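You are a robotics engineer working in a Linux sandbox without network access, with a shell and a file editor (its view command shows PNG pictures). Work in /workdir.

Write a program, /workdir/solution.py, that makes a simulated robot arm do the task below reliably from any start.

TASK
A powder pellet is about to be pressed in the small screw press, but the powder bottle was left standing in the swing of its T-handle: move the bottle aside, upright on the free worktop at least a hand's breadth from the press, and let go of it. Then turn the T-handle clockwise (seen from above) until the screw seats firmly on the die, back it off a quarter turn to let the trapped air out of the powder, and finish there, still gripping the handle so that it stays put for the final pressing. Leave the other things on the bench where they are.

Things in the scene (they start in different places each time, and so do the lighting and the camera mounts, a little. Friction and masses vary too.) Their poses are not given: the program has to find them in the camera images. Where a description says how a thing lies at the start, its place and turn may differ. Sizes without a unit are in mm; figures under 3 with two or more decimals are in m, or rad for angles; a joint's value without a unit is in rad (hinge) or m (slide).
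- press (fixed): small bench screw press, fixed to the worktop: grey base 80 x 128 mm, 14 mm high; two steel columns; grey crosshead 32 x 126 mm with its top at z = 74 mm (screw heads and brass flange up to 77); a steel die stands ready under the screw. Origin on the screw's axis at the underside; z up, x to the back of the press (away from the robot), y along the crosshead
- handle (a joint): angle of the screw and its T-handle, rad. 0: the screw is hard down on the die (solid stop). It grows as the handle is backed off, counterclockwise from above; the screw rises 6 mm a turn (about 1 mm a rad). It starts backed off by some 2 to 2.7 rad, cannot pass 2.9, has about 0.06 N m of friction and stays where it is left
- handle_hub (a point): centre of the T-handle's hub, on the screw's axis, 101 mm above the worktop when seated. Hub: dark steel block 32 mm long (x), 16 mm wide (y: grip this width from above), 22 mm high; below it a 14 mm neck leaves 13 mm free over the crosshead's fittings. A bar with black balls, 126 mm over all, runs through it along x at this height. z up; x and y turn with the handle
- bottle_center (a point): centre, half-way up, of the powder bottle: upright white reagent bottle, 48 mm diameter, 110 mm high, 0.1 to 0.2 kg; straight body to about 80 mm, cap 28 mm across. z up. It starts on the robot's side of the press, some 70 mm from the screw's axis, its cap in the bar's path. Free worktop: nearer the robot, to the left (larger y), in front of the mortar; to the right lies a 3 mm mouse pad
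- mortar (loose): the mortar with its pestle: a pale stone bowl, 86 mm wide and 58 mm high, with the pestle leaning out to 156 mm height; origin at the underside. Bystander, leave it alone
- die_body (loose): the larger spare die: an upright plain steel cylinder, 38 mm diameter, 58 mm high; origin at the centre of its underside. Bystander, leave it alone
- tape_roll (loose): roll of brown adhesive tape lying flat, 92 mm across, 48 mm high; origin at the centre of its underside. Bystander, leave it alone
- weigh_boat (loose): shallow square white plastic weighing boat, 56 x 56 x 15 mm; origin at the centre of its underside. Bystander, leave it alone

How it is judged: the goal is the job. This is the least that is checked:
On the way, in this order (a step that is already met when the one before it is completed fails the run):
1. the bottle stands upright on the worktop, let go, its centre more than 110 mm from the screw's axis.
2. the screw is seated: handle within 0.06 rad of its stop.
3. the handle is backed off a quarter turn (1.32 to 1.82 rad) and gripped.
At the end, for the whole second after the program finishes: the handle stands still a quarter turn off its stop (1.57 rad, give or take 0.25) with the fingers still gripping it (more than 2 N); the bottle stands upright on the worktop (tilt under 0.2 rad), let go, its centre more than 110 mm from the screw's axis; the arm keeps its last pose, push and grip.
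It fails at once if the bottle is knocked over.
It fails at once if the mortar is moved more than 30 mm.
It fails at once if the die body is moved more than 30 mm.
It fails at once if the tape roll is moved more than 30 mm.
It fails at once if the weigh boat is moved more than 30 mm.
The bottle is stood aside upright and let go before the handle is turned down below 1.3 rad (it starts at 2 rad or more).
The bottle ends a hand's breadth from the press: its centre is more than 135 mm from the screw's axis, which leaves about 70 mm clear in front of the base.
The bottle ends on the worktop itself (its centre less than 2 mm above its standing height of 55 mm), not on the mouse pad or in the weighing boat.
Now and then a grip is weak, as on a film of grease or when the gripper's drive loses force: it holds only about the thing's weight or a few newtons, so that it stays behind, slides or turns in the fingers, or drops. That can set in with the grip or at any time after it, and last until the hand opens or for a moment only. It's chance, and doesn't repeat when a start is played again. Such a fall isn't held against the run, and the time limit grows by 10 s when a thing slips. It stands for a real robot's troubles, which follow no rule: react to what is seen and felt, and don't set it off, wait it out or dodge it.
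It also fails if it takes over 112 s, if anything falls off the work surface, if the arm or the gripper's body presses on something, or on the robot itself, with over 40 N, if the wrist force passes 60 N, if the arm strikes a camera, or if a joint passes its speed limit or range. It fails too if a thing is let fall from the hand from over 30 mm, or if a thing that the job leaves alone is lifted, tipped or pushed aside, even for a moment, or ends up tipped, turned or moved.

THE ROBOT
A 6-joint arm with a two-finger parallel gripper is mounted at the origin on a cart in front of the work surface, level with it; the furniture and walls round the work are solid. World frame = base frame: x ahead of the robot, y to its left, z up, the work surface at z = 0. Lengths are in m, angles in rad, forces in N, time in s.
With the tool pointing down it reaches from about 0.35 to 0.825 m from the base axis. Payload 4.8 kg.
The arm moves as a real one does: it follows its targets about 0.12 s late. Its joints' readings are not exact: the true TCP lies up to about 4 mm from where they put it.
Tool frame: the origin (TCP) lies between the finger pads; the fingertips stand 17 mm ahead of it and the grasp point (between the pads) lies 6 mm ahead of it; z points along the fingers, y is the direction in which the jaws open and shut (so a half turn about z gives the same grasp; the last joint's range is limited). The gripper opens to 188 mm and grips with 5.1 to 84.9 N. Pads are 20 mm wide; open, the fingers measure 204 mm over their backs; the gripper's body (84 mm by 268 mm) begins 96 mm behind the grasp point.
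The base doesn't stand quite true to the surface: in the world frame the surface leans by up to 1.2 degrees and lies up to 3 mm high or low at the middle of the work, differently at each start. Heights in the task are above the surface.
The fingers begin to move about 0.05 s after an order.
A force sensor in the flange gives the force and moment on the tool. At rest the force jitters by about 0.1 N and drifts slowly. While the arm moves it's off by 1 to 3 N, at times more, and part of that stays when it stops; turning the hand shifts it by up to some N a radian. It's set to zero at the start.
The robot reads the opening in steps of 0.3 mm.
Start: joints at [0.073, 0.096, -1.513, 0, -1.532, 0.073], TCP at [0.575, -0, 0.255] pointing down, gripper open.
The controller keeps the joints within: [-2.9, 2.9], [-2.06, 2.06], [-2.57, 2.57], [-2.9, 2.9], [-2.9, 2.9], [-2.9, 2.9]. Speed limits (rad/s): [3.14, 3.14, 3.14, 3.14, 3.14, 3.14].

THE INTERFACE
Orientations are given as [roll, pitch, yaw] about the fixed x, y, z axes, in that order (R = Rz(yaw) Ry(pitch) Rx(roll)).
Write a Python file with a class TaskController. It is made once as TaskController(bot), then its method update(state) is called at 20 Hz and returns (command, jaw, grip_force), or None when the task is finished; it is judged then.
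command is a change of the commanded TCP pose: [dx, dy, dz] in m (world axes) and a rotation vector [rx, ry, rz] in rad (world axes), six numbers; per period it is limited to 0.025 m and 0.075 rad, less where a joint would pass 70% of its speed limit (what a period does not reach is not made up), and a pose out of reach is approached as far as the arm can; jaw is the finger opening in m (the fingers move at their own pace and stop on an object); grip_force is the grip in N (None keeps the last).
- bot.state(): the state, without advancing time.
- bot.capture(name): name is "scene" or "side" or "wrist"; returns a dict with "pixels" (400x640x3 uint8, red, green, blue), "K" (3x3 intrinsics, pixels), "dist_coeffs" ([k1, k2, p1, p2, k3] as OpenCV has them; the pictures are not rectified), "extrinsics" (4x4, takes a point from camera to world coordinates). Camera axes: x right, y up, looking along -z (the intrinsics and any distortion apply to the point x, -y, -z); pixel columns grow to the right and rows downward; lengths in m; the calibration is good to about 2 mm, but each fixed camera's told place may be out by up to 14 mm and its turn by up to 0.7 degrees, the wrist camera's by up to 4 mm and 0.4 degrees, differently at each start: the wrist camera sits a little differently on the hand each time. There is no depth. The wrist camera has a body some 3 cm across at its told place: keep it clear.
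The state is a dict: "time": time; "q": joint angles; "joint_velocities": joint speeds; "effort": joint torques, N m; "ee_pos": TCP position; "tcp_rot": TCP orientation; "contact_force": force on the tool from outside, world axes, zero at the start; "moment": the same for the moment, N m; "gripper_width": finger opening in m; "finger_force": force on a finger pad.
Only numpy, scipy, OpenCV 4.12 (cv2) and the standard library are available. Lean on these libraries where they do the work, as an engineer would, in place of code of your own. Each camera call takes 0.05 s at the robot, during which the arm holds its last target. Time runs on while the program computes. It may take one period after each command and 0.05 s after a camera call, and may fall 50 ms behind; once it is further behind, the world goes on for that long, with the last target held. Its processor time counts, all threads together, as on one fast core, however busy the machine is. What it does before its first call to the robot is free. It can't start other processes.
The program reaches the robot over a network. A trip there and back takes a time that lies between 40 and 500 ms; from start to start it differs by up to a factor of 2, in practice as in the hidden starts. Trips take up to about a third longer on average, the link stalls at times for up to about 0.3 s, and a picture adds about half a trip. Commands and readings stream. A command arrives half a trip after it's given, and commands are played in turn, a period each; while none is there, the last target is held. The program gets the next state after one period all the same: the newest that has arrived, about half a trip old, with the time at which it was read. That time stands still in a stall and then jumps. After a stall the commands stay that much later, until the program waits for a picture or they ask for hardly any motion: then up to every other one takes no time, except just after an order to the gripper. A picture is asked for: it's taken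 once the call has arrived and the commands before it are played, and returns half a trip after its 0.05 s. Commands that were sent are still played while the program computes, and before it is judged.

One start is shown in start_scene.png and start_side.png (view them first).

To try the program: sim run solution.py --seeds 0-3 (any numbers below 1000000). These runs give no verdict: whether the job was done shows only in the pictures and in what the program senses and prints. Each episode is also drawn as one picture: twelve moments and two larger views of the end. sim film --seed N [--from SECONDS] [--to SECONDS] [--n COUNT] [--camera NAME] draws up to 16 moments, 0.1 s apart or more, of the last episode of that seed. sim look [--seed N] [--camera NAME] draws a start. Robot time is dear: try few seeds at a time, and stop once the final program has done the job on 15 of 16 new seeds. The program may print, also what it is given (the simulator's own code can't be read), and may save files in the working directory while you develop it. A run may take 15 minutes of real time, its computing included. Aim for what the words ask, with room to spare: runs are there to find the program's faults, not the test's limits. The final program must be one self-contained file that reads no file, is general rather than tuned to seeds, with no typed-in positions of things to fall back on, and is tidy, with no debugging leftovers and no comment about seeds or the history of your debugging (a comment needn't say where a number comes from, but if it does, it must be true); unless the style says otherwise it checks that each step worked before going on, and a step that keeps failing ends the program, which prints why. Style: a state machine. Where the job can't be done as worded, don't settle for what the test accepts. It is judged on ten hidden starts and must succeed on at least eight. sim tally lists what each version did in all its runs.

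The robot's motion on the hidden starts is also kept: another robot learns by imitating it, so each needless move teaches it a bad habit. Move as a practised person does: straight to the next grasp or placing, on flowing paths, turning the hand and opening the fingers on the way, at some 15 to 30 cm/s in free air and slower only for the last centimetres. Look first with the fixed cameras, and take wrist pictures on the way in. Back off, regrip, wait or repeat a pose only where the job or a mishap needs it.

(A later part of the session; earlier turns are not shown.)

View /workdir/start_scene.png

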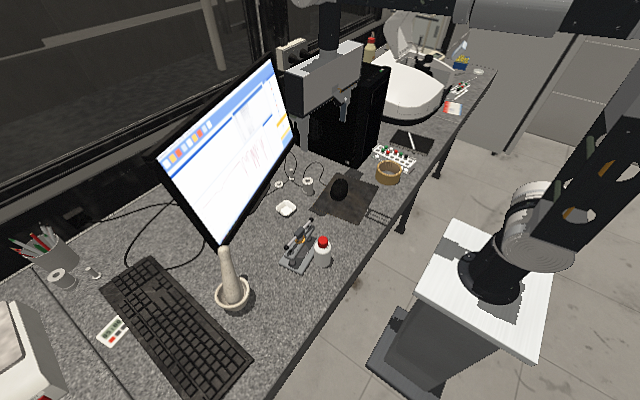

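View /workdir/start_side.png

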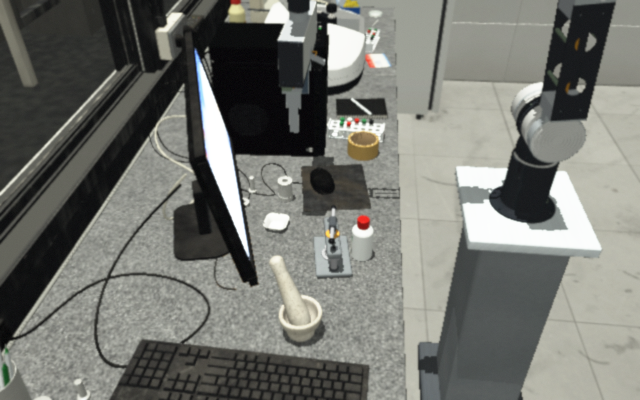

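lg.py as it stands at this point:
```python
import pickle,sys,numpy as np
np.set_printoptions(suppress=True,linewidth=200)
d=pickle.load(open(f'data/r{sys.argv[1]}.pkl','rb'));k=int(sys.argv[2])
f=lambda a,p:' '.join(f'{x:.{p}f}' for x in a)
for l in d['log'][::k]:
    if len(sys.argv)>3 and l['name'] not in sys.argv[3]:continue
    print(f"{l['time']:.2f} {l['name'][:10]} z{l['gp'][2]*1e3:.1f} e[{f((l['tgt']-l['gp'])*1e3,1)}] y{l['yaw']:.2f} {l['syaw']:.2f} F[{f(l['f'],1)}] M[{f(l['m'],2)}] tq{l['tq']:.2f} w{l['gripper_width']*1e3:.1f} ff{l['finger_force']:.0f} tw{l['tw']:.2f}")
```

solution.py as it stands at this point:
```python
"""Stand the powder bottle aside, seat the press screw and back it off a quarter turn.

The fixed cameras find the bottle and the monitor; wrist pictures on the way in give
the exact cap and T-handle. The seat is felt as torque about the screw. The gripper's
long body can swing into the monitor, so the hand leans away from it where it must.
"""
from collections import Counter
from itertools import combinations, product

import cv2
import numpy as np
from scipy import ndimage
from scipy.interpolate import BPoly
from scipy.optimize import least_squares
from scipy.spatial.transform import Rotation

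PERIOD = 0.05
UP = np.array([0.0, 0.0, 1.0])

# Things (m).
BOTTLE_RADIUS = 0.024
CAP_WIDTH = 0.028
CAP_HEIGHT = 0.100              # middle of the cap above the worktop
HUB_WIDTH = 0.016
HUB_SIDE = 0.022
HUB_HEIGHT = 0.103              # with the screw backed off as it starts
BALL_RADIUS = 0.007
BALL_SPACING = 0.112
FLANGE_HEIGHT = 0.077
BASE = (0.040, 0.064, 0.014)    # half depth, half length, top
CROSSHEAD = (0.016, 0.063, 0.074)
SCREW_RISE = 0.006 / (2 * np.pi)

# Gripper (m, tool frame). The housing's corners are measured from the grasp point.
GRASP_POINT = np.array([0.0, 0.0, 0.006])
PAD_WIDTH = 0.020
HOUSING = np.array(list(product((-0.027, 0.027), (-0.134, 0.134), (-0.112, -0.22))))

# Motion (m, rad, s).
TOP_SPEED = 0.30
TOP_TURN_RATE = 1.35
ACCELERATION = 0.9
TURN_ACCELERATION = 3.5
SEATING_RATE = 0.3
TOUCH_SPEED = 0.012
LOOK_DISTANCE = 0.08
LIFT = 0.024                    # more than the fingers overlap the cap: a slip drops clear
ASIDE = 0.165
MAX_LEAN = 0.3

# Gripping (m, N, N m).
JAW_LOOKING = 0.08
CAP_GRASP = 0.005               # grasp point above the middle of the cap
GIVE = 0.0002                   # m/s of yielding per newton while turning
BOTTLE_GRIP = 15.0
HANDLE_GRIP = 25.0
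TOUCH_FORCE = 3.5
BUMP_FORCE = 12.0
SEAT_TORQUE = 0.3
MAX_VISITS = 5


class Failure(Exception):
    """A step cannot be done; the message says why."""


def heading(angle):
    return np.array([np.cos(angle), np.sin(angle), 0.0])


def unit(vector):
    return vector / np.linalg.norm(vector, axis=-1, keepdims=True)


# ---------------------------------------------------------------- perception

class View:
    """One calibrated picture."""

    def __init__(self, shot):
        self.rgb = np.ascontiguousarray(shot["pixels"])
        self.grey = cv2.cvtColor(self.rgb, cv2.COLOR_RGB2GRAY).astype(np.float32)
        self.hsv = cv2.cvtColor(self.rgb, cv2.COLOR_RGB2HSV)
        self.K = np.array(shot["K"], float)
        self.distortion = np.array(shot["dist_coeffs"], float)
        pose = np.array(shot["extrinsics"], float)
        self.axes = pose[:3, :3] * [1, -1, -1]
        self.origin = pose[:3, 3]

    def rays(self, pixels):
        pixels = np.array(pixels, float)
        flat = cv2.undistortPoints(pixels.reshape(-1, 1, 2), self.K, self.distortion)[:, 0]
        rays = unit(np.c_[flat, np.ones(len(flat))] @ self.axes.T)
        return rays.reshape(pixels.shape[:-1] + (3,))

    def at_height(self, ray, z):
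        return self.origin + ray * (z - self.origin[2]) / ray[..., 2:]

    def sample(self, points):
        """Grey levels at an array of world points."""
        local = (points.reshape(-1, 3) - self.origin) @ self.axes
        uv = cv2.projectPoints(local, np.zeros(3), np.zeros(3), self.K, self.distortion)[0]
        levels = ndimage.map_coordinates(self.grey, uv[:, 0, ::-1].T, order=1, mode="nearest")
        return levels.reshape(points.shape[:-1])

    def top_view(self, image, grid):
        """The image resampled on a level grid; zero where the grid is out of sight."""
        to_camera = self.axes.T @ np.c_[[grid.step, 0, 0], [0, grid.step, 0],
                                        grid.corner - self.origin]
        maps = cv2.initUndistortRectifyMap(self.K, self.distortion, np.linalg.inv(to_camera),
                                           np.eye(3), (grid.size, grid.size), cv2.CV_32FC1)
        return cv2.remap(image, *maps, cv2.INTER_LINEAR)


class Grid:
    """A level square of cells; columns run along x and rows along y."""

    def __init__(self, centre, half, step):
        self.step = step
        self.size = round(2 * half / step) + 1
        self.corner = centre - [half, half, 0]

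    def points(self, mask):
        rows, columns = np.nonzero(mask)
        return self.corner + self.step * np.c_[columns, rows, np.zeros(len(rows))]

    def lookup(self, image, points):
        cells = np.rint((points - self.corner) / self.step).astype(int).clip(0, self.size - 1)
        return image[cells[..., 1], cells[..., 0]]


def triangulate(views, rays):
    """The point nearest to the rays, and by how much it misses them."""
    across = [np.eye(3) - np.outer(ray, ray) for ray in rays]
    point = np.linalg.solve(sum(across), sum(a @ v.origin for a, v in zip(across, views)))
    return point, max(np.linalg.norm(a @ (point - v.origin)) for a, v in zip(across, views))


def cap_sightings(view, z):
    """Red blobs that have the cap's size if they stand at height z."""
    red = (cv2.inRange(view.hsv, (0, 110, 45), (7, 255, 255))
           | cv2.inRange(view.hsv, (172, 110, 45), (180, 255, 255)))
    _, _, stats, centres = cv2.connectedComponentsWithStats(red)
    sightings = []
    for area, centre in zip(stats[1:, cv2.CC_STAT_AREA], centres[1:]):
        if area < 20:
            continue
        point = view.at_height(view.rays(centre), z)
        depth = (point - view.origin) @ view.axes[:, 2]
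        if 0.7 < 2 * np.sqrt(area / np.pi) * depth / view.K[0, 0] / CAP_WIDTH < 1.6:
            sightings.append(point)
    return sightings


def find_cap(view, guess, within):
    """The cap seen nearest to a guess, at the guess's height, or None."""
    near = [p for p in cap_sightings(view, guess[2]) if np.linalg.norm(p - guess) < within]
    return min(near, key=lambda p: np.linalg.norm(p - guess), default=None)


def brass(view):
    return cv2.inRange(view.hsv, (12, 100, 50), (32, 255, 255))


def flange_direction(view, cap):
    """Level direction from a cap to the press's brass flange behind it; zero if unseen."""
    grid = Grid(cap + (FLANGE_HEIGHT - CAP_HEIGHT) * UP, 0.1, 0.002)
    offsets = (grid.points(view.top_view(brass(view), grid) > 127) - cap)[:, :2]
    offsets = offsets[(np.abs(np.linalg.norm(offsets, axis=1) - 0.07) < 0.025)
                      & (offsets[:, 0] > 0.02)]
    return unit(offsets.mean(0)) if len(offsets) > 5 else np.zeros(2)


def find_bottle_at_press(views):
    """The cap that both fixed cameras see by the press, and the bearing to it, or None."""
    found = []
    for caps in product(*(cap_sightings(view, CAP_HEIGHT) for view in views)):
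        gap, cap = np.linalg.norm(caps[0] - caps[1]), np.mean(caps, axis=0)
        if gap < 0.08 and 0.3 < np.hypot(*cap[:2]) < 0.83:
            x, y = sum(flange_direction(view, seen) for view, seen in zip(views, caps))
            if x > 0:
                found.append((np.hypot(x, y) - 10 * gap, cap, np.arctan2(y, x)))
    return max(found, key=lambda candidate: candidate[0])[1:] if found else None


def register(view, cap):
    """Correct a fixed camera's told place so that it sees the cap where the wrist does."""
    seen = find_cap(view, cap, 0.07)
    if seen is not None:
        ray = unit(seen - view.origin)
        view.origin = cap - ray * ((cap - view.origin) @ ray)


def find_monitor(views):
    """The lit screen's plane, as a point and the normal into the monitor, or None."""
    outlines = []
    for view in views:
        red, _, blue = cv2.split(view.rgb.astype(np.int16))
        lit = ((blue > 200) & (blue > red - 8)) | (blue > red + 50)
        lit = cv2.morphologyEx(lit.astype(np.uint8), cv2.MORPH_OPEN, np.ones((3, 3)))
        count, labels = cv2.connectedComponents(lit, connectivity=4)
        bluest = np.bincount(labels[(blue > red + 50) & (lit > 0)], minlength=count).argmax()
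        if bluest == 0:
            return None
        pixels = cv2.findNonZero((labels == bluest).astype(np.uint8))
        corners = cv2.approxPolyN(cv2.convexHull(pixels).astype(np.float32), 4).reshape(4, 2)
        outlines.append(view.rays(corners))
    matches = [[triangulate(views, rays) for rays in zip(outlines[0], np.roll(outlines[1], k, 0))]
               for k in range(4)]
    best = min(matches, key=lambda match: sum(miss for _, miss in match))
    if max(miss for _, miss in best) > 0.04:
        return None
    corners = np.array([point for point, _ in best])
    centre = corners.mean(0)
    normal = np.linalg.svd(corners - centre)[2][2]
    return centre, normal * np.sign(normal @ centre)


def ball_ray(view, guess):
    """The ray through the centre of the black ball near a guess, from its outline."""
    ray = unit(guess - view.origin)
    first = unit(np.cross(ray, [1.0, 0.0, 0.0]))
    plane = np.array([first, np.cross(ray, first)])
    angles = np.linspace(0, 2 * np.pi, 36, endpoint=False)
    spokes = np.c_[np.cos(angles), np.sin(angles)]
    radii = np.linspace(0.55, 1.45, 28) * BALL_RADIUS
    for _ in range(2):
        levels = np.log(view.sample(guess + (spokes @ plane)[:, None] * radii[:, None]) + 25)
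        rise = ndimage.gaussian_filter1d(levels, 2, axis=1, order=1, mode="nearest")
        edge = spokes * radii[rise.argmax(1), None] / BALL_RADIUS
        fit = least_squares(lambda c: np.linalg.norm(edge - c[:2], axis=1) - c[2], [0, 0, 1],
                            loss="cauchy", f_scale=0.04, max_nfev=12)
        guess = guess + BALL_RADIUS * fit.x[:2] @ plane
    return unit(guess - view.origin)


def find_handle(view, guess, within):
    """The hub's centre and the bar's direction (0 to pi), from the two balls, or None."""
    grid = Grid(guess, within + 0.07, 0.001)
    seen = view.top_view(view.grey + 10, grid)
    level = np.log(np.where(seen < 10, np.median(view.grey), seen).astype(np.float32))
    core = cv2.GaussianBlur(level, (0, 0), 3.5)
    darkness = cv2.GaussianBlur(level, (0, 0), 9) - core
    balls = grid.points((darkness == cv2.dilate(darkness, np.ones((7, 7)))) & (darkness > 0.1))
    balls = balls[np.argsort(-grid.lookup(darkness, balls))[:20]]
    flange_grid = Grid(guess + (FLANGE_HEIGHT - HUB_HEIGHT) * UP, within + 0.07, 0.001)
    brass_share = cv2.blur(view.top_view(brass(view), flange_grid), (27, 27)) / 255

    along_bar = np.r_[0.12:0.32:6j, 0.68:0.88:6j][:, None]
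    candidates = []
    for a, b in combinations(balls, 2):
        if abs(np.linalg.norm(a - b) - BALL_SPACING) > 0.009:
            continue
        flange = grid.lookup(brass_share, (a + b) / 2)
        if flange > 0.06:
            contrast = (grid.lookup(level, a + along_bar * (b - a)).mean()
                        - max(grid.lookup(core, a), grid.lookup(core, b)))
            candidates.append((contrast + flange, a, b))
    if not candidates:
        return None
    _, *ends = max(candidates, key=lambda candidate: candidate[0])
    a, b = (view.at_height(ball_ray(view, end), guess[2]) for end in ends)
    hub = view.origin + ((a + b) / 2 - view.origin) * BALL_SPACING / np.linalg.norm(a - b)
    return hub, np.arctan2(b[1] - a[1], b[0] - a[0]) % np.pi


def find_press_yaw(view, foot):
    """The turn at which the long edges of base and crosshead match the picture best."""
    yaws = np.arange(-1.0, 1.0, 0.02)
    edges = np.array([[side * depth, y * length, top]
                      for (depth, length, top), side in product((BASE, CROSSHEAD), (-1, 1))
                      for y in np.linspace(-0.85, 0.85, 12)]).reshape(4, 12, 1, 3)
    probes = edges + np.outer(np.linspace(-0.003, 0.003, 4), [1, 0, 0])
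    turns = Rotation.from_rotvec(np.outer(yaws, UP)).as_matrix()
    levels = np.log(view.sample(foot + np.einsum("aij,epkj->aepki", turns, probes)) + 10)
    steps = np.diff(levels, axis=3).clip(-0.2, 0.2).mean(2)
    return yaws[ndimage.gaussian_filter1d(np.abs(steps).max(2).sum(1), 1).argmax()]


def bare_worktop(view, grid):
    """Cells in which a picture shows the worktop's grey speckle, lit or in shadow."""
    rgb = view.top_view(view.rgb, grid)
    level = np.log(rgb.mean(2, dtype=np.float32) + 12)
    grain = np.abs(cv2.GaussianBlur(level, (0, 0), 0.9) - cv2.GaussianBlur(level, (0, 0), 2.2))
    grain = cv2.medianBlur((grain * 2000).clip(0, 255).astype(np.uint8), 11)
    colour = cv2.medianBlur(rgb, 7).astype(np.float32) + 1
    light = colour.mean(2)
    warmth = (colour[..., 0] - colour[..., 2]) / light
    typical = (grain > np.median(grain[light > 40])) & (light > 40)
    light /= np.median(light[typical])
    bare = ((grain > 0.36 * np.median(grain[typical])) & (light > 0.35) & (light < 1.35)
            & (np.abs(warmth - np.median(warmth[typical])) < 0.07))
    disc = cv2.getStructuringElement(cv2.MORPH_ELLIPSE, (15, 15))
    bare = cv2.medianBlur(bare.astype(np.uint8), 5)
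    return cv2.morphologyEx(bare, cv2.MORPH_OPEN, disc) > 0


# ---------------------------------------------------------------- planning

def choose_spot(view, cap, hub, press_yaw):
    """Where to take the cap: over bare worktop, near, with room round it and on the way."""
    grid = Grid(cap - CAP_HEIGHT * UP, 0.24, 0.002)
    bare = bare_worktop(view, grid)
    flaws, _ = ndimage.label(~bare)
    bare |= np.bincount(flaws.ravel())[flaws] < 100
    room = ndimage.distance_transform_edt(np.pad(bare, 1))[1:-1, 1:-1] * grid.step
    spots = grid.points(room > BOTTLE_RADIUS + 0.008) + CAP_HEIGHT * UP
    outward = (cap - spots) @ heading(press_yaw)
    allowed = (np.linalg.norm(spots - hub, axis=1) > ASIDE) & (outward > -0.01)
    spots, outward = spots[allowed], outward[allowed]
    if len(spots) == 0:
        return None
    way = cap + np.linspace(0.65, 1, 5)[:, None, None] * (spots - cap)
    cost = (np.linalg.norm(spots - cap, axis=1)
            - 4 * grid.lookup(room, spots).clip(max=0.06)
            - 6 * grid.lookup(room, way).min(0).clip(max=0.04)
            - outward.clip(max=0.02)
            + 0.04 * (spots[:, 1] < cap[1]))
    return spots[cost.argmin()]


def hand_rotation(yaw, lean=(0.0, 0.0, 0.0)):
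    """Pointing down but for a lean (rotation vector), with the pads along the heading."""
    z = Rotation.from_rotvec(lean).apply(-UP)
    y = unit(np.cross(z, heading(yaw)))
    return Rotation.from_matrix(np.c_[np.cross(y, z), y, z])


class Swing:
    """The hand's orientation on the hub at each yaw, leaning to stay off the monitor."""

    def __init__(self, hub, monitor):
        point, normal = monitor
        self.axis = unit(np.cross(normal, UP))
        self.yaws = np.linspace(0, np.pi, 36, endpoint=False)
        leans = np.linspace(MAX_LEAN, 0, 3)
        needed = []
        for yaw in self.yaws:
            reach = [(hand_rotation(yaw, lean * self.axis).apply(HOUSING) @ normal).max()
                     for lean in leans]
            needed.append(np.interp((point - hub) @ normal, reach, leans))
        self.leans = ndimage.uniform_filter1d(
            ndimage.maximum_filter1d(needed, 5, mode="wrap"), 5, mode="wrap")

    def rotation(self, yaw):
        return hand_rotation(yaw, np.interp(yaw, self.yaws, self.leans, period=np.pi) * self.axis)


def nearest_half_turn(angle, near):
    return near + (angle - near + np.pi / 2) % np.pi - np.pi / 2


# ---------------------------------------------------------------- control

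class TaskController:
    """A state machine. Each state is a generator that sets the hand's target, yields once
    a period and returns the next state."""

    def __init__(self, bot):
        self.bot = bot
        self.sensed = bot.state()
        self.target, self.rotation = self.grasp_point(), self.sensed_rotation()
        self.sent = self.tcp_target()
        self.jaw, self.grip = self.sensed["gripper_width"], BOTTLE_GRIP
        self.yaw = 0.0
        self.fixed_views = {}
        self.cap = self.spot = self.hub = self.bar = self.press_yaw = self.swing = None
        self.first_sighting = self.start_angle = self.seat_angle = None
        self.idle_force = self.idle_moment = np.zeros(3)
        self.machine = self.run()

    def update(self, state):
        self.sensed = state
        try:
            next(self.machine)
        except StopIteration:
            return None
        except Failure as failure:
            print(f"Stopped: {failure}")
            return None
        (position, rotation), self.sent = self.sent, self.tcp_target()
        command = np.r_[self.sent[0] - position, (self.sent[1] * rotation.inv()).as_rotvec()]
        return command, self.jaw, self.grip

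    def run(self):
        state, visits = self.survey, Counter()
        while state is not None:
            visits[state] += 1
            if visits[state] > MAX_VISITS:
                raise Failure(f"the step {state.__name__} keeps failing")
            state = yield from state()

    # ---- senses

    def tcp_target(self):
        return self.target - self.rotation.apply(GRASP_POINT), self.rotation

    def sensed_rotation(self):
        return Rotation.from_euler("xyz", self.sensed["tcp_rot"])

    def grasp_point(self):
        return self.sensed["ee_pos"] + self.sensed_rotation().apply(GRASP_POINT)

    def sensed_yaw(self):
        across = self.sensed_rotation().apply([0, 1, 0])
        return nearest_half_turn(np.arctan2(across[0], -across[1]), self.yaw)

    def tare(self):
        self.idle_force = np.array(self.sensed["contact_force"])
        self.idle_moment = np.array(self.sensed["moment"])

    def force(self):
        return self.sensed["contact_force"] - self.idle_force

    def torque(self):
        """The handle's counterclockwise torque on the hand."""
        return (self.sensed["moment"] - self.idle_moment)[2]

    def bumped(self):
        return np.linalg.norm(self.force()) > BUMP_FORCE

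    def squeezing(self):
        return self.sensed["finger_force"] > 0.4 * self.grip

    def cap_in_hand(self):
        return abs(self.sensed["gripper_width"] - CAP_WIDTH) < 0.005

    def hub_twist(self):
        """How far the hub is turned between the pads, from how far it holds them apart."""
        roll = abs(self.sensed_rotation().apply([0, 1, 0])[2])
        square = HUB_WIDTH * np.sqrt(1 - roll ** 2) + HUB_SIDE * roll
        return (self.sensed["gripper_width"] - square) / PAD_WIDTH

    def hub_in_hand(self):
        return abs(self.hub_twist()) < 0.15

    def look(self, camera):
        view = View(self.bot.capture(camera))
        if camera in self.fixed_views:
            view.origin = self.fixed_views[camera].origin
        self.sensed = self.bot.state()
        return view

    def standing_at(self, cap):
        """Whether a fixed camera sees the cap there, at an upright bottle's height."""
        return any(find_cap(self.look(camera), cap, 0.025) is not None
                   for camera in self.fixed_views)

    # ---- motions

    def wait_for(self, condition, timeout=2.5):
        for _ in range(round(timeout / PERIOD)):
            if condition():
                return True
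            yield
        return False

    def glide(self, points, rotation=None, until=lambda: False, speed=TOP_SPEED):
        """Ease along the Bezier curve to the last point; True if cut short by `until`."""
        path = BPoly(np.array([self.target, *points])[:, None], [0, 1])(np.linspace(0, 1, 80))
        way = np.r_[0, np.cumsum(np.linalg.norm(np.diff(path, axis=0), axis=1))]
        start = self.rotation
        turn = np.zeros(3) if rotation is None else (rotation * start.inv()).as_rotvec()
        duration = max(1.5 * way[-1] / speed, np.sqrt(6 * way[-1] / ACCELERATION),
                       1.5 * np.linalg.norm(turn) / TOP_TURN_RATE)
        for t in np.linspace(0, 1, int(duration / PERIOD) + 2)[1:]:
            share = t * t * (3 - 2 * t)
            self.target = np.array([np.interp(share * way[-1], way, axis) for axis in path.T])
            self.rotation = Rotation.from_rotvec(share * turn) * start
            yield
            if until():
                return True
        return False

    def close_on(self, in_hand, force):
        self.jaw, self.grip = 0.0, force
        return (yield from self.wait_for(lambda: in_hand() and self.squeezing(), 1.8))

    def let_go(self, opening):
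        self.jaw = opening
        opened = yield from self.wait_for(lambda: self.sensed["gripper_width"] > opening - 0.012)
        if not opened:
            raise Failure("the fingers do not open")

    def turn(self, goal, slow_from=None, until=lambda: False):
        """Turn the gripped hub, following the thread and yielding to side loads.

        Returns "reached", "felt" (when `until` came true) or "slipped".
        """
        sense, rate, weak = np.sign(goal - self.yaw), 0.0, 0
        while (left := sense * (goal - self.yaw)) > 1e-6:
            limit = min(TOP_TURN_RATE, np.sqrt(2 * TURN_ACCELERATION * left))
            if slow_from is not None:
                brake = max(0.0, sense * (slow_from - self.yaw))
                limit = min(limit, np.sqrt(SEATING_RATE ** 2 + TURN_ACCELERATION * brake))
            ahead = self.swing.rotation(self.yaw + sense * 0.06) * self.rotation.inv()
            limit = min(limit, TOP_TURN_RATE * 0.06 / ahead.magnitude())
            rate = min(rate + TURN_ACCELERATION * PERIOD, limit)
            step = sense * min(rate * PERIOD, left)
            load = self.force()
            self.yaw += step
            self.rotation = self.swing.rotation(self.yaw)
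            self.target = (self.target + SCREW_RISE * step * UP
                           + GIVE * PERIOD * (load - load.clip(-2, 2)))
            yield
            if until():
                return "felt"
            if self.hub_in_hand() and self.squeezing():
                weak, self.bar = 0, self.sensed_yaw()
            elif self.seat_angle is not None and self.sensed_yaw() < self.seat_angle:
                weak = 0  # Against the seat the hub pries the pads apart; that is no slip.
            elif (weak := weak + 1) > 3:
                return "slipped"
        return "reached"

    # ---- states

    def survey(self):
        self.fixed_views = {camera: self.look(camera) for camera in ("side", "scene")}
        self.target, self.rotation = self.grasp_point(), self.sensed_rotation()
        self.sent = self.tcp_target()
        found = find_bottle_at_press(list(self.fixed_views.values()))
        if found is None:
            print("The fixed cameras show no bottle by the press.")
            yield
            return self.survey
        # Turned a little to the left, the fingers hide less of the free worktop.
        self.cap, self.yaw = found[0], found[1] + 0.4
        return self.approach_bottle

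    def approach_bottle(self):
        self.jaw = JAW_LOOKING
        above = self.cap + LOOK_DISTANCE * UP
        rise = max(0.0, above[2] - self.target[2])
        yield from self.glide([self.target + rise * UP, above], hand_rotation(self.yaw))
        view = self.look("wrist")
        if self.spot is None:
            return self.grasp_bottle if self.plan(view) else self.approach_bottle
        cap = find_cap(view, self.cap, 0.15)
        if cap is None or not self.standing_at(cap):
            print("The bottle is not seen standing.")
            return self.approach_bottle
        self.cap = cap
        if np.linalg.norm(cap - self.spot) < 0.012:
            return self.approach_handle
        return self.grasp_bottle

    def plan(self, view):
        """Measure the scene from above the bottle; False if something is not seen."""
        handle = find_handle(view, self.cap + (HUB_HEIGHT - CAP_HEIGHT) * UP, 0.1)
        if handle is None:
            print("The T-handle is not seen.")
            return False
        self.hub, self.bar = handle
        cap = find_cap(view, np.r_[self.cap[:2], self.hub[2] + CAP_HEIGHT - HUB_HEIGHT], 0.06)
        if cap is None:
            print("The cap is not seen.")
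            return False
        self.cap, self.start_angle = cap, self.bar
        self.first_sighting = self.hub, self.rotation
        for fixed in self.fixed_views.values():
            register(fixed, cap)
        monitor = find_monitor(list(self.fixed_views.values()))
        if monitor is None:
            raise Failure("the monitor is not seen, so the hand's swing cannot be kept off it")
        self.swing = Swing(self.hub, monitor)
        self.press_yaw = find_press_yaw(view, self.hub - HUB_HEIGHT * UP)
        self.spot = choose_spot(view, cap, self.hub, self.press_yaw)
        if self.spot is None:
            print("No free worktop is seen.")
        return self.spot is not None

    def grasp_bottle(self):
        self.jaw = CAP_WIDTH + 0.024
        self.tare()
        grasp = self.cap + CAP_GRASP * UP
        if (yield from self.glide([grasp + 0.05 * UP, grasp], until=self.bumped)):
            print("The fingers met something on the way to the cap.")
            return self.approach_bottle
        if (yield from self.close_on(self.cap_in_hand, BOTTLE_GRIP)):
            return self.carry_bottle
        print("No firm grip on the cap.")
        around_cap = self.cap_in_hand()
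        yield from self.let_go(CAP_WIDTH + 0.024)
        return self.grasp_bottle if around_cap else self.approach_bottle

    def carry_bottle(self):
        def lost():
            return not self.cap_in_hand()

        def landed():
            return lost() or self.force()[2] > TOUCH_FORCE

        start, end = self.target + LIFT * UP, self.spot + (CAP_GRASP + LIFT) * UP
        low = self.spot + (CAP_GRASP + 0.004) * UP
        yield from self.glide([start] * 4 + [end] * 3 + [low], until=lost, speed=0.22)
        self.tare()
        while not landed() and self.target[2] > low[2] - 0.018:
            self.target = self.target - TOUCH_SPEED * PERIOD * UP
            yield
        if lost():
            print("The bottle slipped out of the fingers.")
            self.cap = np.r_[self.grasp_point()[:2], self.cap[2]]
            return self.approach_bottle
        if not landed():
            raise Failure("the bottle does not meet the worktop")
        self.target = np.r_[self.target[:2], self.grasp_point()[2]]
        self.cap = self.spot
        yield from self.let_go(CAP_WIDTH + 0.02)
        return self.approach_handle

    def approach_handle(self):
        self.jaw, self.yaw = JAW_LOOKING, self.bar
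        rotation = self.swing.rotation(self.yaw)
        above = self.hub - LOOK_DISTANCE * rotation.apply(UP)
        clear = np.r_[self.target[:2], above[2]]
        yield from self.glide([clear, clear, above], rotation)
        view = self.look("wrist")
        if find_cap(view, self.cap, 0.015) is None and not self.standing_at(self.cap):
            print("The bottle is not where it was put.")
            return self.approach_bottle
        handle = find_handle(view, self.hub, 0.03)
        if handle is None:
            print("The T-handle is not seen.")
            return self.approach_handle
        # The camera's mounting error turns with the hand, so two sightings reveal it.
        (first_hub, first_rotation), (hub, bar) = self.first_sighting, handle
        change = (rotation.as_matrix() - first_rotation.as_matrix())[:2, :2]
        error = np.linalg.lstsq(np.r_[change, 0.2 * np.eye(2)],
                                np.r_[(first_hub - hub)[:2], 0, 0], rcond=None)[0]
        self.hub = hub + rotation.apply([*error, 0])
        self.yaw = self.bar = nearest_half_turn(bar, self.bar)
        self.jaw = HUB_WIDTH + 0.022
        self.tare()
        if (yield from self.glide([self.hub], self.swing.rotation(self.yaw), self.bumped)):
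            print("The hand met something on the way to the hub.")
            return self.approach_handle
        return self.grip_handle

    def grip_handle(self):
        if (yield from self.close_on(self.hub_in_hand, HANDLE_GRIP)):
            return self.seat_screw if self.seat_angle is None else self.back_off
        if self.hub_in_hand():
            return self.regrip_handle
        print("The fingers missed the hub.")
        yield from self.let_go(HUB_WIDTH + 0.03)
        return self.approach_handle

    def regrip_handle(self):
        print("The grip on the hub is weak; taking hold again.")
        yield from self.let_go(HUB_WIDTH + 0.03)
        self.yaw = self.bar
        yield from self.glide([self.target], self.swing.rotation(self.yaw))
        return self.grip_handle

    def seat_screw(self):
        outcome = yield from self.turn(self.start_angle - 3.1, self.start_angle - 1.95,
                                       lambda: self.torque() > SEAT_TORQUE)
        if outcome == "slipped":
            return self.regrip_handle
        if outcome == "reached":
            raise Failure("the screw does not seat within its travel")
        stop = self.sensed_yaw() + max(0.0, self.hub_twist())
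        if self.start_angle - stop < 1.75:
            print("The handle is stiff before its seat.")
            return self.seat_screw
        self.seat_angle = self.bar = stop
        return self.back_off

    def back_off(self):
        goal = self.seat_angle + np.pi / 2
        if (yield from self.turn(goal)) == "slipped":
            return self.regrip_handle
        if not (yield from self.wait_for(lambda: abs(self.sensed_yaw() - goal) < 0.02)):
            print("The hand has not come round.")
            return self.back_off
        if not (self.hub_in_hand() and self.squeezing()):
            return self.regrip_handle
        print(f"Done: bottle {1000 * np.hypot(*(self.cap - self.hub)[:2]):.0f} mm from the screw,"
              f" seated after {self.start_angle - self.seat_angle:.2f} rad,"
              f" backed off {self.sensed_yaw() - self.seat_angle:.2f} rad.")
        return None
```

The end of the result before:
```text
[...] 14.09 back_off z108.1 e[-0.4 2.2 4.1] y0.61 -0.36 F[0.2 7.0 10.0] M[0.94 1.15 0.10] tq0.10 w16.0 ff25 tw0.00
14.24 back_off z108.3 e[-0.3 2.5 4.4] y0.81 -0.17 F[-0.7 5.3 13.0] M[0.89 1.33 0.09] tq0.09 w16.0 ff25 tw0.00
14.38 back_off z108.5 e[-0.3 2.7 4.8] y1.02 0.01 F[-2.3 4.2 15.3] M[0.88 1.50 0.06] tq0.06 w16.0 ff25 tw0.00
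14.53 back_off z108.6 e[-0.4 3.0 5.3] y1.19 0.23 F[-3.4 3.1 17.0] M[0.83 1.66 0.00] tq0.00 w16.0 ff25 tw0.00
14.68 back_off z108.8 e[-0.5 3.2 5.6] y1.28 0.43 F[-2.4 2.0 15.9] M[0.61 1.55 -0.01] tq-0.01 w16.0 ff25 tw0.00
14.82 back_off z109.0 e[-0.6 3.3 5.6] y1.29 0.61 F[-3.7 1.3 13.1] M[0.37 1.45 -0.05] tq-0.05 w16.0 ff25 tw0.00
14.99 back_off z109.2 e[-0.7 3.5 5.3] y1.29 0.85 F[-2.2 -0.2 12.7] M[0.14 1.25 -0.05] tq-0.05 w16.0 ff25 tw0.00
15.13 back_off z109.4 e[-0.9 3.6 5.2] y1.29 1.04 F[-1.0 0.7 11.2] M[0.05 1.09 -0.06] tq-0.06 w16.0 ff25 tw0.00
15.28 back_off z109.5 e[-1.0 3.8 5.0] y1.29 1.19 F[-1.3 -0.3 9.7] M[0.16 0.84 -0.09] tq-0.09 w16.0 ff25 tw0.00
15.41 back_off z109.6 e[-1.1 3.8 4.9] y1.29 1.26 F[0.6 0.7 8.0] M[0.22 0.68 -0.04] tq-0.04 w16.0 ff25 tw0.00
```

```bash
cd /workdir; sed -i 's/^CAP_GRASP = 0.005 /CAP_GRASP = 0.009 /' solution.py; (sed 's/^GIVE = 0.0002/GIVE = 0.0/' solution.py; sed "s/SEED/6/" dbg_tail.py; cat <<'E'
    def seat_screw(s):
        for d in ((0,0,0),(0,0,2),(0,0,-2),(-2,0,0),(2,2,0),(0,-2,0)):
            s.target=s.target+np.array(d)*1e-3
            for i in range(24): yield
        yield from s.turn(s.start_angle-3,s.start_angle-1.95,lambda:s.torque()>.6 or s.hub_twist()>.04)
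        s.seat_angle=s.sensed_yaw()
        return s.back_off
    def back_off(s):
        yield from _B.back_off(s)
        for i in range(20): yield
E
) > probe3.py; sim run probe3.py --seeds 6; python3 lg.py 6 4 | tail -n +13
```

```text
seed 6: ran (31.78 s, 0.05 s of it while the program computed)
  peaks (forces smoothed over 0.04 s; joint_speed as a share of its limit): {'wrist_N': 22.46, 'joint_speed': 0.55}
  printed:
    The bottle slipped out of the fingers.
    Done: bottle 164 mm from the screw, seated after 2.46 rad, backed off 1.55 rad.
    hub [0.5054 0.2308 0.1097] end-hub [ 0.      0.     -0.0009] spot [0.408 0.363 0.106] py -0.20 seat-py -0.775 lean 0.00
seed 6 drawn, picture: /workdir/pics/film_15_6.png
1 run
4.28 grasp_bott z140.2 e[-2.9 2.8 -24.9] y0.22 0.22 F[-0.4 0.7 -0.3] M[-0.00 0.05 -0.05] tq-0.05 w52.0 ff0 tw1.80
4.47 grasp_bott z122.6 e[-2.1 2.3 -7.3] y0.22 0.22 F[-0.5 -0.3 -0.5] M[-0.01 0.02 -0.03] tq-0.03 w52.0 ff0 tw1.80
4.66 grasp_bott z116.6 e[-1.9 1.7 -1.3] y0.22 0.22 F[-0.7 0.6 0.8] M[0.08 0.01 -0.02] tq-0.02 w27.6 ff0 tw0.58
4.88 carry_bott z116.3 e[-2.2 1.7 12.5] y0.22 0.22 F[-0.8 0.9 2.5] M[0.21 0.06 -0.04] tq-0.04 w26.0 ff15 tw0.50
5.07 carry_bott z116.0 e[-9.2 27.7 23.0] y0.22 0.22 F[-0.9 0.7 3.0] M[0.20 0.07 -0.04] tq-0.04 w26.0 ff15 tw0.50
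5.26 carry_bott z115.6 e[-20.1 67.7 23.4] y0.22 0.22 F[-0.6 0.7 2.1] M[0.20 0.07 -0.04] tq-0.04 w26.0 ff15 tw0.50
5.47 approach_b z123.7 e[-23.6 99.0 15.5] y0.22 0.22 F[0.0 0.0 0.0] M[0.00 0.00 0.00] tq0.00 w17.3 ff0 tw0.06
5.67 approach_b z139.5 e[-20.5 69.2 18.9] y0.22 0.22 F[0.4 1.3 3.0] M[0.08 -0.17 -0.02] tq-0.02 w0.3 ff0 tw-0.79
5.88 approach_b z140.6 e[-1.4 -1.6 37.6] y0.22 0.22 F[0.6 1.9 1.3] M[0.11 -0.11 0.00] tq0.00 w0.3 ff0 tw-0.79
6.07 approach_b z141.0 e[13.6 -68.3 44.1] y0.22 0.23 F[0.3 2.5 1.1] M[0.21 -0.16 0.01] tq0.01 w15.4 ff0 tw-0.03
6.28 approach_b z154.8 e[20.8 -88.9 31.5] y0.22 0.23 F[-0.8 2.9 0.8] M[0.24 -0.06 -0.03] tq-0.03 w64.5 ff0 tw2.42
7.88 grasp_bott z186.5 e[-1.0 1.5 -4.1] y0.22 0.22 F[-0.1 -0.0 0.3] M[-0.01 0.00 0.01] tq0.01 w79.9 ff0 tw3.19
8.08 grasp_bott z186.5 e[0.6 0.3 -28.1] y0.22 0.22 F[-0.4 -0.1 0.0] M[-0.00 0.01 0.00] tq0.00 w79.9 ff0 tw3.19
8.28 grasp_bott z186.5 e[1.3 -0.3 -57.1] y0.22 0.22 F[-0.4 -0.1 0.2] M[-0.01 0.02 0.00] tq0.00 w79.9 ff0 tw3.19
8.47 grasp_bott z183.5 e[0.6 -0.1 -68.2] y0.22 0.22 F[-0.6 0.2 1.2] M[-0.01 0.03 0.00] tq0.00 w54.2 ff0 tw1.91
8.67 grasp_bott z164.1 e[-0.9 0.9 -48.8] y0.22 0.22 F[-0.5 -0.8 0.6] M[-0.02 0.03 -0.01] tq-0.01 w52.0 ff0 tw1.80
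8.88 grasp_bott z132.1 e[-1.3 1.9 -16.8] y0.22 0.22 F[-0.8 -0.3 -0.3] M[-0.03 0.01 0.01] tq0.01 w52.0 ff0 tw1.80
9.07 grasp_bott z117.2 e[-1.2 2.0 -1.9] y0.22 0.22 F[-0.1 -0.3 -0.8] M[-0.02 0.02 0.01] tq0.01 w49.1 ff0 tw1.65
9.27 carry_bott z116.0 e[-1.8 1.7 2.8] y0.22 0.22 F[-0.5 -1.2 0.7] M[-0.02 0.03 0.02] tq0.02 w26.0 ff15 tw0.50
9.46 carry_bott z116.0 e[-3.8 9.1 22.0] y0.22 0.22 F[-0.6 -1.4 1.6] M[0.01 0.02 0.03] tq0.03 w26.0 ff15 tw0.50
9.68 carry_bott z115.9 e[-13.4 45.6 23.2] y0.22 0.22 F[-0.4 -1.1 3.0] M[0.04 0.02 0.03] tq0.03 w26.0 ff15 tw0.50
9.88 carry_bott z116.0 e[-23.8 85.9 22.8] y0.22 0.22 F[-0.3 -0.4 2.0] M[0.10 0.01 0.02] tq0.02 w26.0 ff15 tw0.50
10.08 carry_bott z132.0 e[-31.4 118.8 3.8] y0.22 0.21 F[2.0 -4.6 -0.4] M[-0.40 -0.20 -0.04] tq-0.04 w26.0 ff15 tw0.49
10.28 carry_bott z140.3 e[-24.9 87.1 -20.1] y0.22 0.22 F[0.9 -1.2 -0.9] M[-0.12 -0.08 0.03] tq0.03 w26.0 ff15 tw0.50
10.46 carry_bott z140.2 e[-13.7 50.2 -22.7] y0.22 0.22 F[0.5 1.3 0.1] M[0.12 -0.03 -0.00] tq-0.00 w26.0 ff15 tw0.50
10.67 carry_bott z137.4 e[-3.5 14.2 -22.3] y0.22 0.22 F[-0.3 0.7 0.5] M[0.20 0.05 -0.02] tq-0.02 w26.0 ff15 tw0.50
10.88 carry_bott z125.4 e[-4.2 -0.6 -12.7] y0.22 0.22 F[1.0 1.2 0.7] M[0.21 -0.08 -0.02] tq-0.02 w26.0 ff15 tw0.50
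11.07 carry_bott z119.5 e[-1.2 2.3 -9.2] y0.22 0.22 F[0.3 0.9 0.5] M[0.10 -0.04 -0.00] tq-0.00 w26.0 ff15 tw0.49
11.27 carry_bott z116.9 e[-1.6 2.0 0.1] y0.22 0.22 F[0.3 0.4 4.8] M[0.03 -0.01 -0.00] tq-0.00 w26.0 ff15 tw0.50
11.47 carry_bott z116.6 e[-2.8 0.9 0.4] y0.22 0.22 F[-1.4 0.8 14.7] M[-0.10 0.20 -0.03] tq-0.03 w26.0 ff15 tw0.50
11.68 carry_bott z116.3 e[-3.6 0.1 0.7] y0.22 0.22 F[-2.3 0.4 22.1] M[-0.05 0.54 -0.01] tq-0.01 w26.0 ff15 tw0.50
11.86 approach_h z115.1 e[-2.2 1.3 4.8] y1.49 0.22 F[0.4 0.8 6.5] M[0.15 -0.01 -0.02] tq-0.02 w43.7 ff0 tw1.38
12.07 approach_h z114.4 e[-1.7 1.3 26.6] y1.49 0.22 F[-0.7 0.5 2.7] M[0.10 0.01 -0.02] tq-0.02 w47.8 ff0 tw1.59
12.22 approach_h z114.6 e[6.5 -5.3 59.4] y1.49 0.22 F[0.2 0.8 2.9] M[0.09 -0.01 -0.02] tq-0.02 w48.1 ff0 tw1.60
12.47 approach_h z118.6 e[30.0 -38.6 68.3] y1.49 0.24 F[-0.2 0.8 0.7] M[0.11 -0.02 -0.03] tq-0.03 w71.9 ff0 tw2.79
12.66 approach_h z127.8 e[55.1 -75.1 61.1] y1.49 0.29 F[-0.0 0.7 0.7] M[0.15 -0.03 -0.05] tq-0.05 w79.9 ff0 tw3.19
12.88 approach_h z152.2 e[77.4 -105.3 37.1] y1.49 0.44 F[-2.8 2.1 1.2] M[0.20 0.06 -0.07] tq-0.07 w79.9 ff0 tw3.19
13.07 approach_h z180.1 e[78.5 -108.6 9.2] y1.49 0.66 F[-0.7 1.3 2.2] M[0.18 0.10 -0.10] tq-0.10 w79.9 ff0 tw3.19
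13.28 approach_h z191.0 e[-1.7 2.9 -2.7] y1.49 1.49 F[0.0 0.0 0.0] M[0.06 -0.05 0.04] tq0.00 w79.9 ff0 tw3.19
14.32 approach_h z190.0 e[-1.4 2.9 -21.3] y1.49 1.49 F[0.4 0.5 0.0] M[0.00 -0.02 0.01] tq0.01 w79.9 ff0 tw3.19
14.53 approach_h z189.6 e[-1.2 3.2 -51.9] y1.49 1.49 F[0.2 0.0 0.5] M[-0.00 -0.01 0.00] tq0.00 w79.9 ff0 tw3.19
14.73 approach_h z188.9 e[-2.8 2.6 -75.4] y1.49 1.49 F[-0.2 -0.5 1.4] M[-0.04 0.02 -0.02] tq-0.02 w57.8 ff0 tw2.08
14.93 grip_handl z172.5 e[-2.8 1.8 -62.8] y1.49 1.49 F[0.1 -0.4 0.9] M[-0.02 -0.02 -0.00] tq-0.00 w38.5 ff0 tw1.12
15.13 grip_handl z140.3 e[-1.3 1.0 -30.6] y1.49 1.49 F[1.1 1.1 -0.2] M[-0.01 -0.03 0.01] tq0.01 w37.9 ff0 tw1.09
15.33 grip_handl z115.7 e[-0.8 0.8 -6.1] y1.49 1.49 F[0.0 -0.8 -0.4] M[-0.04 -0.03 -0.00] tq-0.00 w37.9 ff0 tw1.09
15.53 seat_screw z110.4 e[-0.8 1.2 -0.7] y1.49 1.49 F[-1.2 -1.1 3.3] M[-0.19 1.13 0.01] tq0.01 w16.0 ff25 tw-0.00
15.72 seat_screw z110.4 e[-0.7 1.2 -0.7] y1.49 1.49 F[-3.8 0.6 4.6] M[0.05 1.24 0.02] tq0.02 w16.0 ff25 tw-0.00
15.91 seat_screw z110.4 e[-0.8 1.2 -0.7] y1.49 1.49 F[-4.0 1.7 4.7] M[0.29 1.36 0.03] tq0.03 w16.0 ff25 tw-0.00
16.13 seat_screw z110.4 e[-0.8 1.3 -0.7] y1.49 1.49 F[-4.6 1.5 4.7] M[0.30 1.37 0.04] tq0.04 w16.0 ff25 tw-0.00
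16.30 seat_screw z110.4 e[-0.8 1.2 -0.7] y1.49 1.49 F[-4.3 1.6 4.6] M[0.31 1.37 0.03] tq0.03 w16.0 ff25 tw-0.00
16.52 seat_screw z110.4 e[-0.8 1.2 -0.7] y1.49 1.49 F[-4.2 1.4 4.8] M[0.31 1.37 0.04] tq0.04 w16.0 ff25 tw-0.00
16.73 seat_screw z110.4 e[-0.8 1.3 1.3] y1.49 1.49 F[-4.4 1.6 4.6] M[0.31 1.37 0.03] tq0.03 w16.0 ff25 tw-0.00
16.91 seat_screw z110.4 e[-0.8 1.3 1.3] y1.49 1.49 F[-4.0 1.6 4.5] M[0.30 1.37 0.03] tq0.03 w16.0 ff25 tw-0.00
17.05 seat_screw z110.4 e[-0.8 1.2 1.3] y1.49 1.49 F[-4.3 1.7 4.9] M[0.30 1.37 0.03] tq0.03 w16.0 ff25 tw-0.00
17.33 seat_screw z110.4 e[-0.8 1.2 1.3] y1.49 1.49 F[-4.3 1.6 4.6] M[0.31 1.37 0.03] tq0.03 w16.0 ff25 tw-0.00
17.52 seat_screw z110.4 e[-0.8 1.2 1.3] y1.49 1.49 F[-4.5 1.5 4.3] M[0.31 1.37 0.03] tq0.03 w16.0 ff25 tw-0.00
17.73 seat_screw z110.4 e[-0.8 1.3 1.3] y1.49 1.49 F[-4.2 1.4 4.5] M[0.31 1.37 0.04] tq0.04 w16.0 ff25 tw-0.00
17.93 seat_screw z110.4 e[-0.8 1.2 -0.7] y1.49 1.49 F[-4.4 1.4 4.6] M[0.31 1.36 0.03] tq0.03 w16.0 ff25 tw-0.00
18.13 seat_screw z110.4 e[-0.8 1.3 -0.7] y1.49 1.49 F[-4.3 1.7 4.6] M[0.31 1.37 0.03] tq0.03 w16.0 ff25 tw-0.00
18.32 seat_screw z110.4 e[-0.8 1.3 -0.7] y1.49 1.49 F[-4.4 1.4 4.6] M[0.31 1.38 0.03] tq0.03 w16.0 ff25 tw-0.00
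18.53 seat_screw z110.4 e[-0.8 1.3 -0.7] y1.49 1.49 F[-4.2 1.6 4.7] M[0.31 1.36 0.02] tq0.02 w16.0 ff25 tw-0.00
18.73 seat_screw z110.4 e[-0.8 1.3 -0.7] y1.49 1.49 F[-4.3 1.2 4.6] M[0.30 1.38 0.02] tq0.02 w16.0 ff25 tw-0.00
18.92 seat_screw z110.4 e[-0.8 1.3 -0.7] y1.49 1.49 F[-4.5 1.4 4.9] M[0.31 1.36 0.04] tq0.04 w16.0 ff25 tw-0.00
19.12 seat_screw z110.4 e[-2.8 1.2 -0.7] y1.49 1.49 F[-3.8 1.4 4.9] M[0.30 1.37 0.03] tq0.03 w16.0 ff25 tw-0.00
19.32 seat_screw z110.4 e[-2.8 1.2 -0.7] y1.49 1.49 F[-4.3 1.5 4.8] M[0.31 1.37 0.02] tq0.02 w16.0 ff25 tw-0.00
19.53 seat_screw z110.4 e[-2.8 1.2 -0.7] y1.49 1.49 F[-4.5 1.4 4.6] M[0.30 1.36 0.04] tq0.04 w16.0 ff25 tw-0.00
19.73 seat_screw z110.3 e[-2.7 1.3 -0.6] y1.49 1.49 F[-4.0 2.6 13.5] M[0.53 1.28 0.03] tq0.03 w16.0 ff25 tw-0.00
19.93 seat_screw z110.3 e[-2.7 1.3 -0.6] y1.49 1.49 F[-4.1 2.2 15.9] M[0.56 1.29 0.04] tq0.04 w16.0 ff25 tw-0.00
20.13 seat_screw z110.3 e[-2.7 1.3 -0.6] y1.49 1.49 F[-4.1 2.8 15.7] M[0.56 1.29 0.05] tq0.05 w16.0 ff25 tw-0.00
20.15 seat_screw z110.3 e[-0.7 3.3 -0.6] y1.49 1.49 F[-4.0 2.9 16.1] M[0.56 1.30 0.04] tq0.04 w16.0 ff25 tw-0.00
20.52 seat_screw z110.3 e[-0.7 3.3 -0.6] y1.49 1.49 F[-4.0 2.4 16.2] M[0.55 1.30 0.04] tq0.04 w16.0 ff25 tw-0.00
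20.71 seat_screw z110.3 e[-0.7 3.3 -0.6] y1.49 1.49 F[-4.0 2.4 15.9] M[0.56 1.30 0.04] tq0.04 w16.0 ff25 tw-0.00
20.93 seat_screw z110.3 e[-0.7 3.3 -0.6] y1.49 1.49 F[-4.6 2.3 14.9] M[0.52 1.34 0.04] tq0.04 w16.0 ff25 tw-0.00
21.12 seat_screw z110.3 e[-0.8 3.3 -0.6] y1.49 1.49 F[-5.5 1.4 16.3] M[0.35 1.67 0.04] tq0.04 w16.0 ff25 tw-0.00
21.32 seat_screw z110.3 e[-0.8 3.3 -0.6] y1.49 1.49 F[-5.9 1.5 16.3] M[0.36 1.67 0.04] tq0.04 w16.0 ff25 tw-0.00
21.50 seat_screw z110.3 e[-0.8 1.3 -0.6] y1.49 1.49 F[-6.0 1.5 16.4] M[0.36 1.67 0.04] tq0.04 w16.0 ff25 tw-0.00
21.72 seat_screw z110.3 e[-0.8 1.3 -0.6] y1.49 1.49 F[-5.4 1.2 16.2] M[0.35 1.67 0.03] tq0.03 w16.0 ff25 tw-0.00
21.92 seat_screw z110.3 e[-0.8 1.3 -0.6] y1.49 1.49 F[-5.5 1.3 16.2] M[0.36 1.67 0.04] tq0.04 w16.0 ff25 tw-0.00
22.12 seat_screw z110.3 e[-0.8 1.3 -0.6] y1.49 1.49 F[-6.0 1.1 16.2] M[0.37 1.66 0.02] tq0.02 w16.0 ff25 tw-0.00
22.32 seat_screw z110.3 e[-0.8 1.3 -0.6] y1.49 1.49 F[-6.1 1.4 16.6] M[0.36 1.67 0.01] tq0.01 w16.0 ff25 tw-0.00
22.53 seat_screw z110.3 e[-0.8 1.3 -0.6] y1.49 1.49 F[-5.6 1.5 16.4] M[0.37 1.66 0.02] tq0.02 w16.0 ff25 tw-0.00
22.71 seat_screw z110.3 e[-0.8 1.3 -0.6] y1.48 1.49 F[-5.6 1.6 16.5] M[0.37 1.67 0.02] tq0.02 w16.0 ff25 tw-0.00
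22.93 seat_screw z110.3 e[-0.8 1.3 -0.7] y1.36 1.49 F[-5.9 1.6 16.0] M[0.37 1.67 0.02] tq0.02 w16.0 ff25 tw-0.00
23.12 seat_screw z110.3 e[-0.8 1.3 -0.9] y1.11 1.49 F[-5.9 1.9 16.1] M[0.37 1.66 0.02] tq0.02 w16.0 ff25 tw-0.00
23.32 seat_screw z110.2 e[-0.8 1.3 -1.2] y0.84 1.48 F[-6.0 1.0 15.9] M[0.34 1.70 0.09] tq0.09 w16.0 ff25 tw-0.00
23.53 seat_screw z110.1 e[-0.6 1.3 -1.3] y0.57 1.35 F[-7.0 2.2 15.5] M[0.37 1.88 0.12] tq0.12 w16.0 ff25 tw0.00
23.73 seat_screw z109.9 e[-0.3 1.2 -1.4] y0.30 1.10 F[-7.8 3.0 13.8] M[0.48 2.17 0.16] tq0.16 w16.0 ff25 tw0.00
23.92 seat_screw z109.7 e[0.0 1.0 -1.4] y0.03 0.86 F[-7.9 5.3 12.0] M[0.72 2.40 0.19] tq0.19 w16.0 ff25 tw-0.00
24.13 seat_screw z109.4 e[0.3 0.8 -1.4] y-0.21 0.57 F[-7.1 7.1 9.3] M[1.20 2.46 0.21] tq0.21 w16.0 ff25 tw-0.00
24.32 seat_screw z109.1 e[0.4 0.4 -1.2] y-0.38 0.34 F[-7.2 8.5 13.3] M[1.39 2.65 0.27] tq0.27 w16.0 ff25 tw-0.00
24.51 seat_screw z108.8 e[0.5 0.1 -1.0] y-0.47 0.08 F[-6.6 8.6 14.9] M[1.32 2.60 0.27] tq0.27 w16.0 ff25 tw-0.00
24.73 seat_screw z108.5 e[0.5 -0.3 -0.7] y-0.53 -0.19 F[-6.3 9.3 18.7] M[1.45 2.48 0.28] tq0.28 w16.0 ff25 tw-0.00
24.93 seat_screw z108.3 e[0.4 -0.5 -0.6] y-0.59 -0.36 F[-4.2 8.8 18.1] M[1.51 2.44 0.31] tq0.31 w16.0 ff25 tw-0.00
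25.10 seat_screw z108.2 e[0.4 -0.6 -0.6] y-0.65 -0.45 F[-3.6 9.7 17.5] M[1.57 2.43 0.31] tq0.31 w16.0 ff25 tw-0.00
25.33 seat_screw z108.1 e[0.3 -0.7 -0.6] y-0.71 -0.53 F[-3.7 9.1 17.8] M[1.61 2.37 0.32] tq0.32 w16.0 ff25 tw-0.00
25.52 seat_screw z108.1 e[0.3 -0.8 -0.6] y-0.77 -0.59 F[-3.5 9.1 16.5] M[1.67 2.40 0.31] tq0.31 w16.0 ff25 tw-0.00
25.73 seat_screw z108.0 e[0.2 -0.8 -0.6] y-0.83 -0.65 F[-4.1 9.5 16.9] M[1.72 2.37 0.33] tq0.33 w16.0 ff25 tw-0.00
25.93 seat_screw z108.0 e[0.2 -0.9 -0.5] y-0.89 -0.71 F[-3.8 9.3 16.0] M[1.78 2.37 0.34] tq0.34 w16.0 ff25 tw0.00
26.12 seat_screw z107.9 e[0.1 -1.0 -0.5] y-0.95 -0.77 F[-3.4 9.4 16.6] M[1.78 2.40 0.34] tq0.34 w16.0 ff25 tw0.00
26.32 seat_screw z107.9 e[0.1 -1.0 -0.6] y-1.01 -0.83 F[-3.4 9.9 15.9] M[1.85 2.33 0.35] tq0.35 w16.0 ff25 tw0.00
26.52 seat_screw z107.8 e[0.0 -1.1 -0.5] y-1.07 -0.89 F[-3.0 9.6 16.2] M[1.89 2.32 0.34] tq0.34 w16.0 ff25 tw0.00
26.73 seat_screw z107.7 e[-0.1 -1.1 -0.5] y-1.13 -0.95 F[-2.3 9.3 16.5] M[1.89 2.34 0.35] tq0.35 w16.0 ff25 tw0.00
26.91 back_off z107.7 e[-0.2 -1.1 -0.5] y-1.10 -1.00 F[-3.1 8.1 16.2] M[1.96 2.18 0.92] tq0.92 w16.4 ff26 tw0.02
27.12 back_off z107.7 e[-0.4 -0.8 -0.3] y-0.90 -1.06 F[-1.2 5.9 15.7] M[1.58 1.91 1.16] tq1.16 w17.0 ff27 tw0.05
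27.32 back_off z107.6 e[-0.7 -0.5 0.0] y-0.63 -1.12 F[-0.6 3.7 16.6] M[1.15 1.61 1.16] tq1.16 w18.3 ff29 tw0.11
27.52 back_off z107.6 e[-0.7 -0.5 0.3] y-0.36 -1.10 F[-0.0 3.8 15.4] M[1.13 1.60 0.77] tq0.77 w18.0 ff26 tw0.10
27.73 back_off z107.6 e[-1.2 0.2 0.6] y-0.09 -0.93 F[0.7 3.0 13.2] M[0.88 1.00 0.16] tq0.16 w16.0 ff25 tw0.00
27.93 back_off z107.8 e[-1.3 0.1 0.6] y0.18 -0.68 F[1.0 3.2 14.9] M[1.07 1.17 0.11] tq0.11 w16.0 ff25 tw0.00
28.13 back_off z108.0 e[-1.4 -0.0 0.7] y0.44 -0.40 F[-0.1 6.6 18.4] M[1.21 1.25 0.08] tq0.08 w16.0 ff25 tw0.00
28.30 back_off z108.2 e[-1.4 -0.1 0.6] y0.59 -0.17 F[0.0 6.1 20.4] M[1.32 1.35 0.05] tq0.05 w16.0 ff25 tw0.00
28.52 back_off z108.5 e[-1.4 -0.3 0.4] y0.60 0.12 F[-3.4 5.5 16.0] M[1.48 1.60 0.01] tq0.01 w16.0 ff25 tw-0.00
28.73 back_off z108.7 e[-1.4 -0.5 0.1] y0.60 0.40 F[-4.4 7.3 14.1] M[1.79 1.79 -0.01] tq-0.01 w16.0 ff25 tw-0.00
28.93 back_off z108.9 e[-1.4 -0.5 -0.0] y0.60 0.56 F[-5.3 8.0 14.5] M[1.93 1.91 -0.02] tq-0.02 w16.0 ff25 tw-0.00
29.12 back_off z108.9 e[-1.4 -0.5 -0.1] y0.60 0.58 F[-4.8 6.7 15.2] M[1.92 1.93 -0.01] tq-0.01 w16.0 ff25 tw-0.00
29.32 back_off z108.9 e[-1.4 -0.5 -0.1] y0.60 0.58 F[-4.9 7.0 15.1] M[1.92 1.93 -0.02] tq-0.02 w16.0 ff25 tw-0.00
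29.52 back_off z108.9 e[-1.4 -0.5 -0.1] y0.60 0.58 F[-5.1 6.8 15.1] M[1.93 1.93 -0.01] tq-0.01 w16.0 ff25 tw-0.00
29.73 back_off z108.9 e[-1.4 -0.5 -0.1] y0.60 0.58 F[-4.9 6.8 15.3] M[1.93 1.93 -0.01] tq-0.01 w16.0 ff25 tw-0.00
29.92 back_off z108.9 e[-1.4 -0.5 -0.1] y0.60 0.58 F[-4.8 6.9 15.3] M[1.93 1.93 -0.01] tq-0.01 w16.0 ff25 tw-0.00
```

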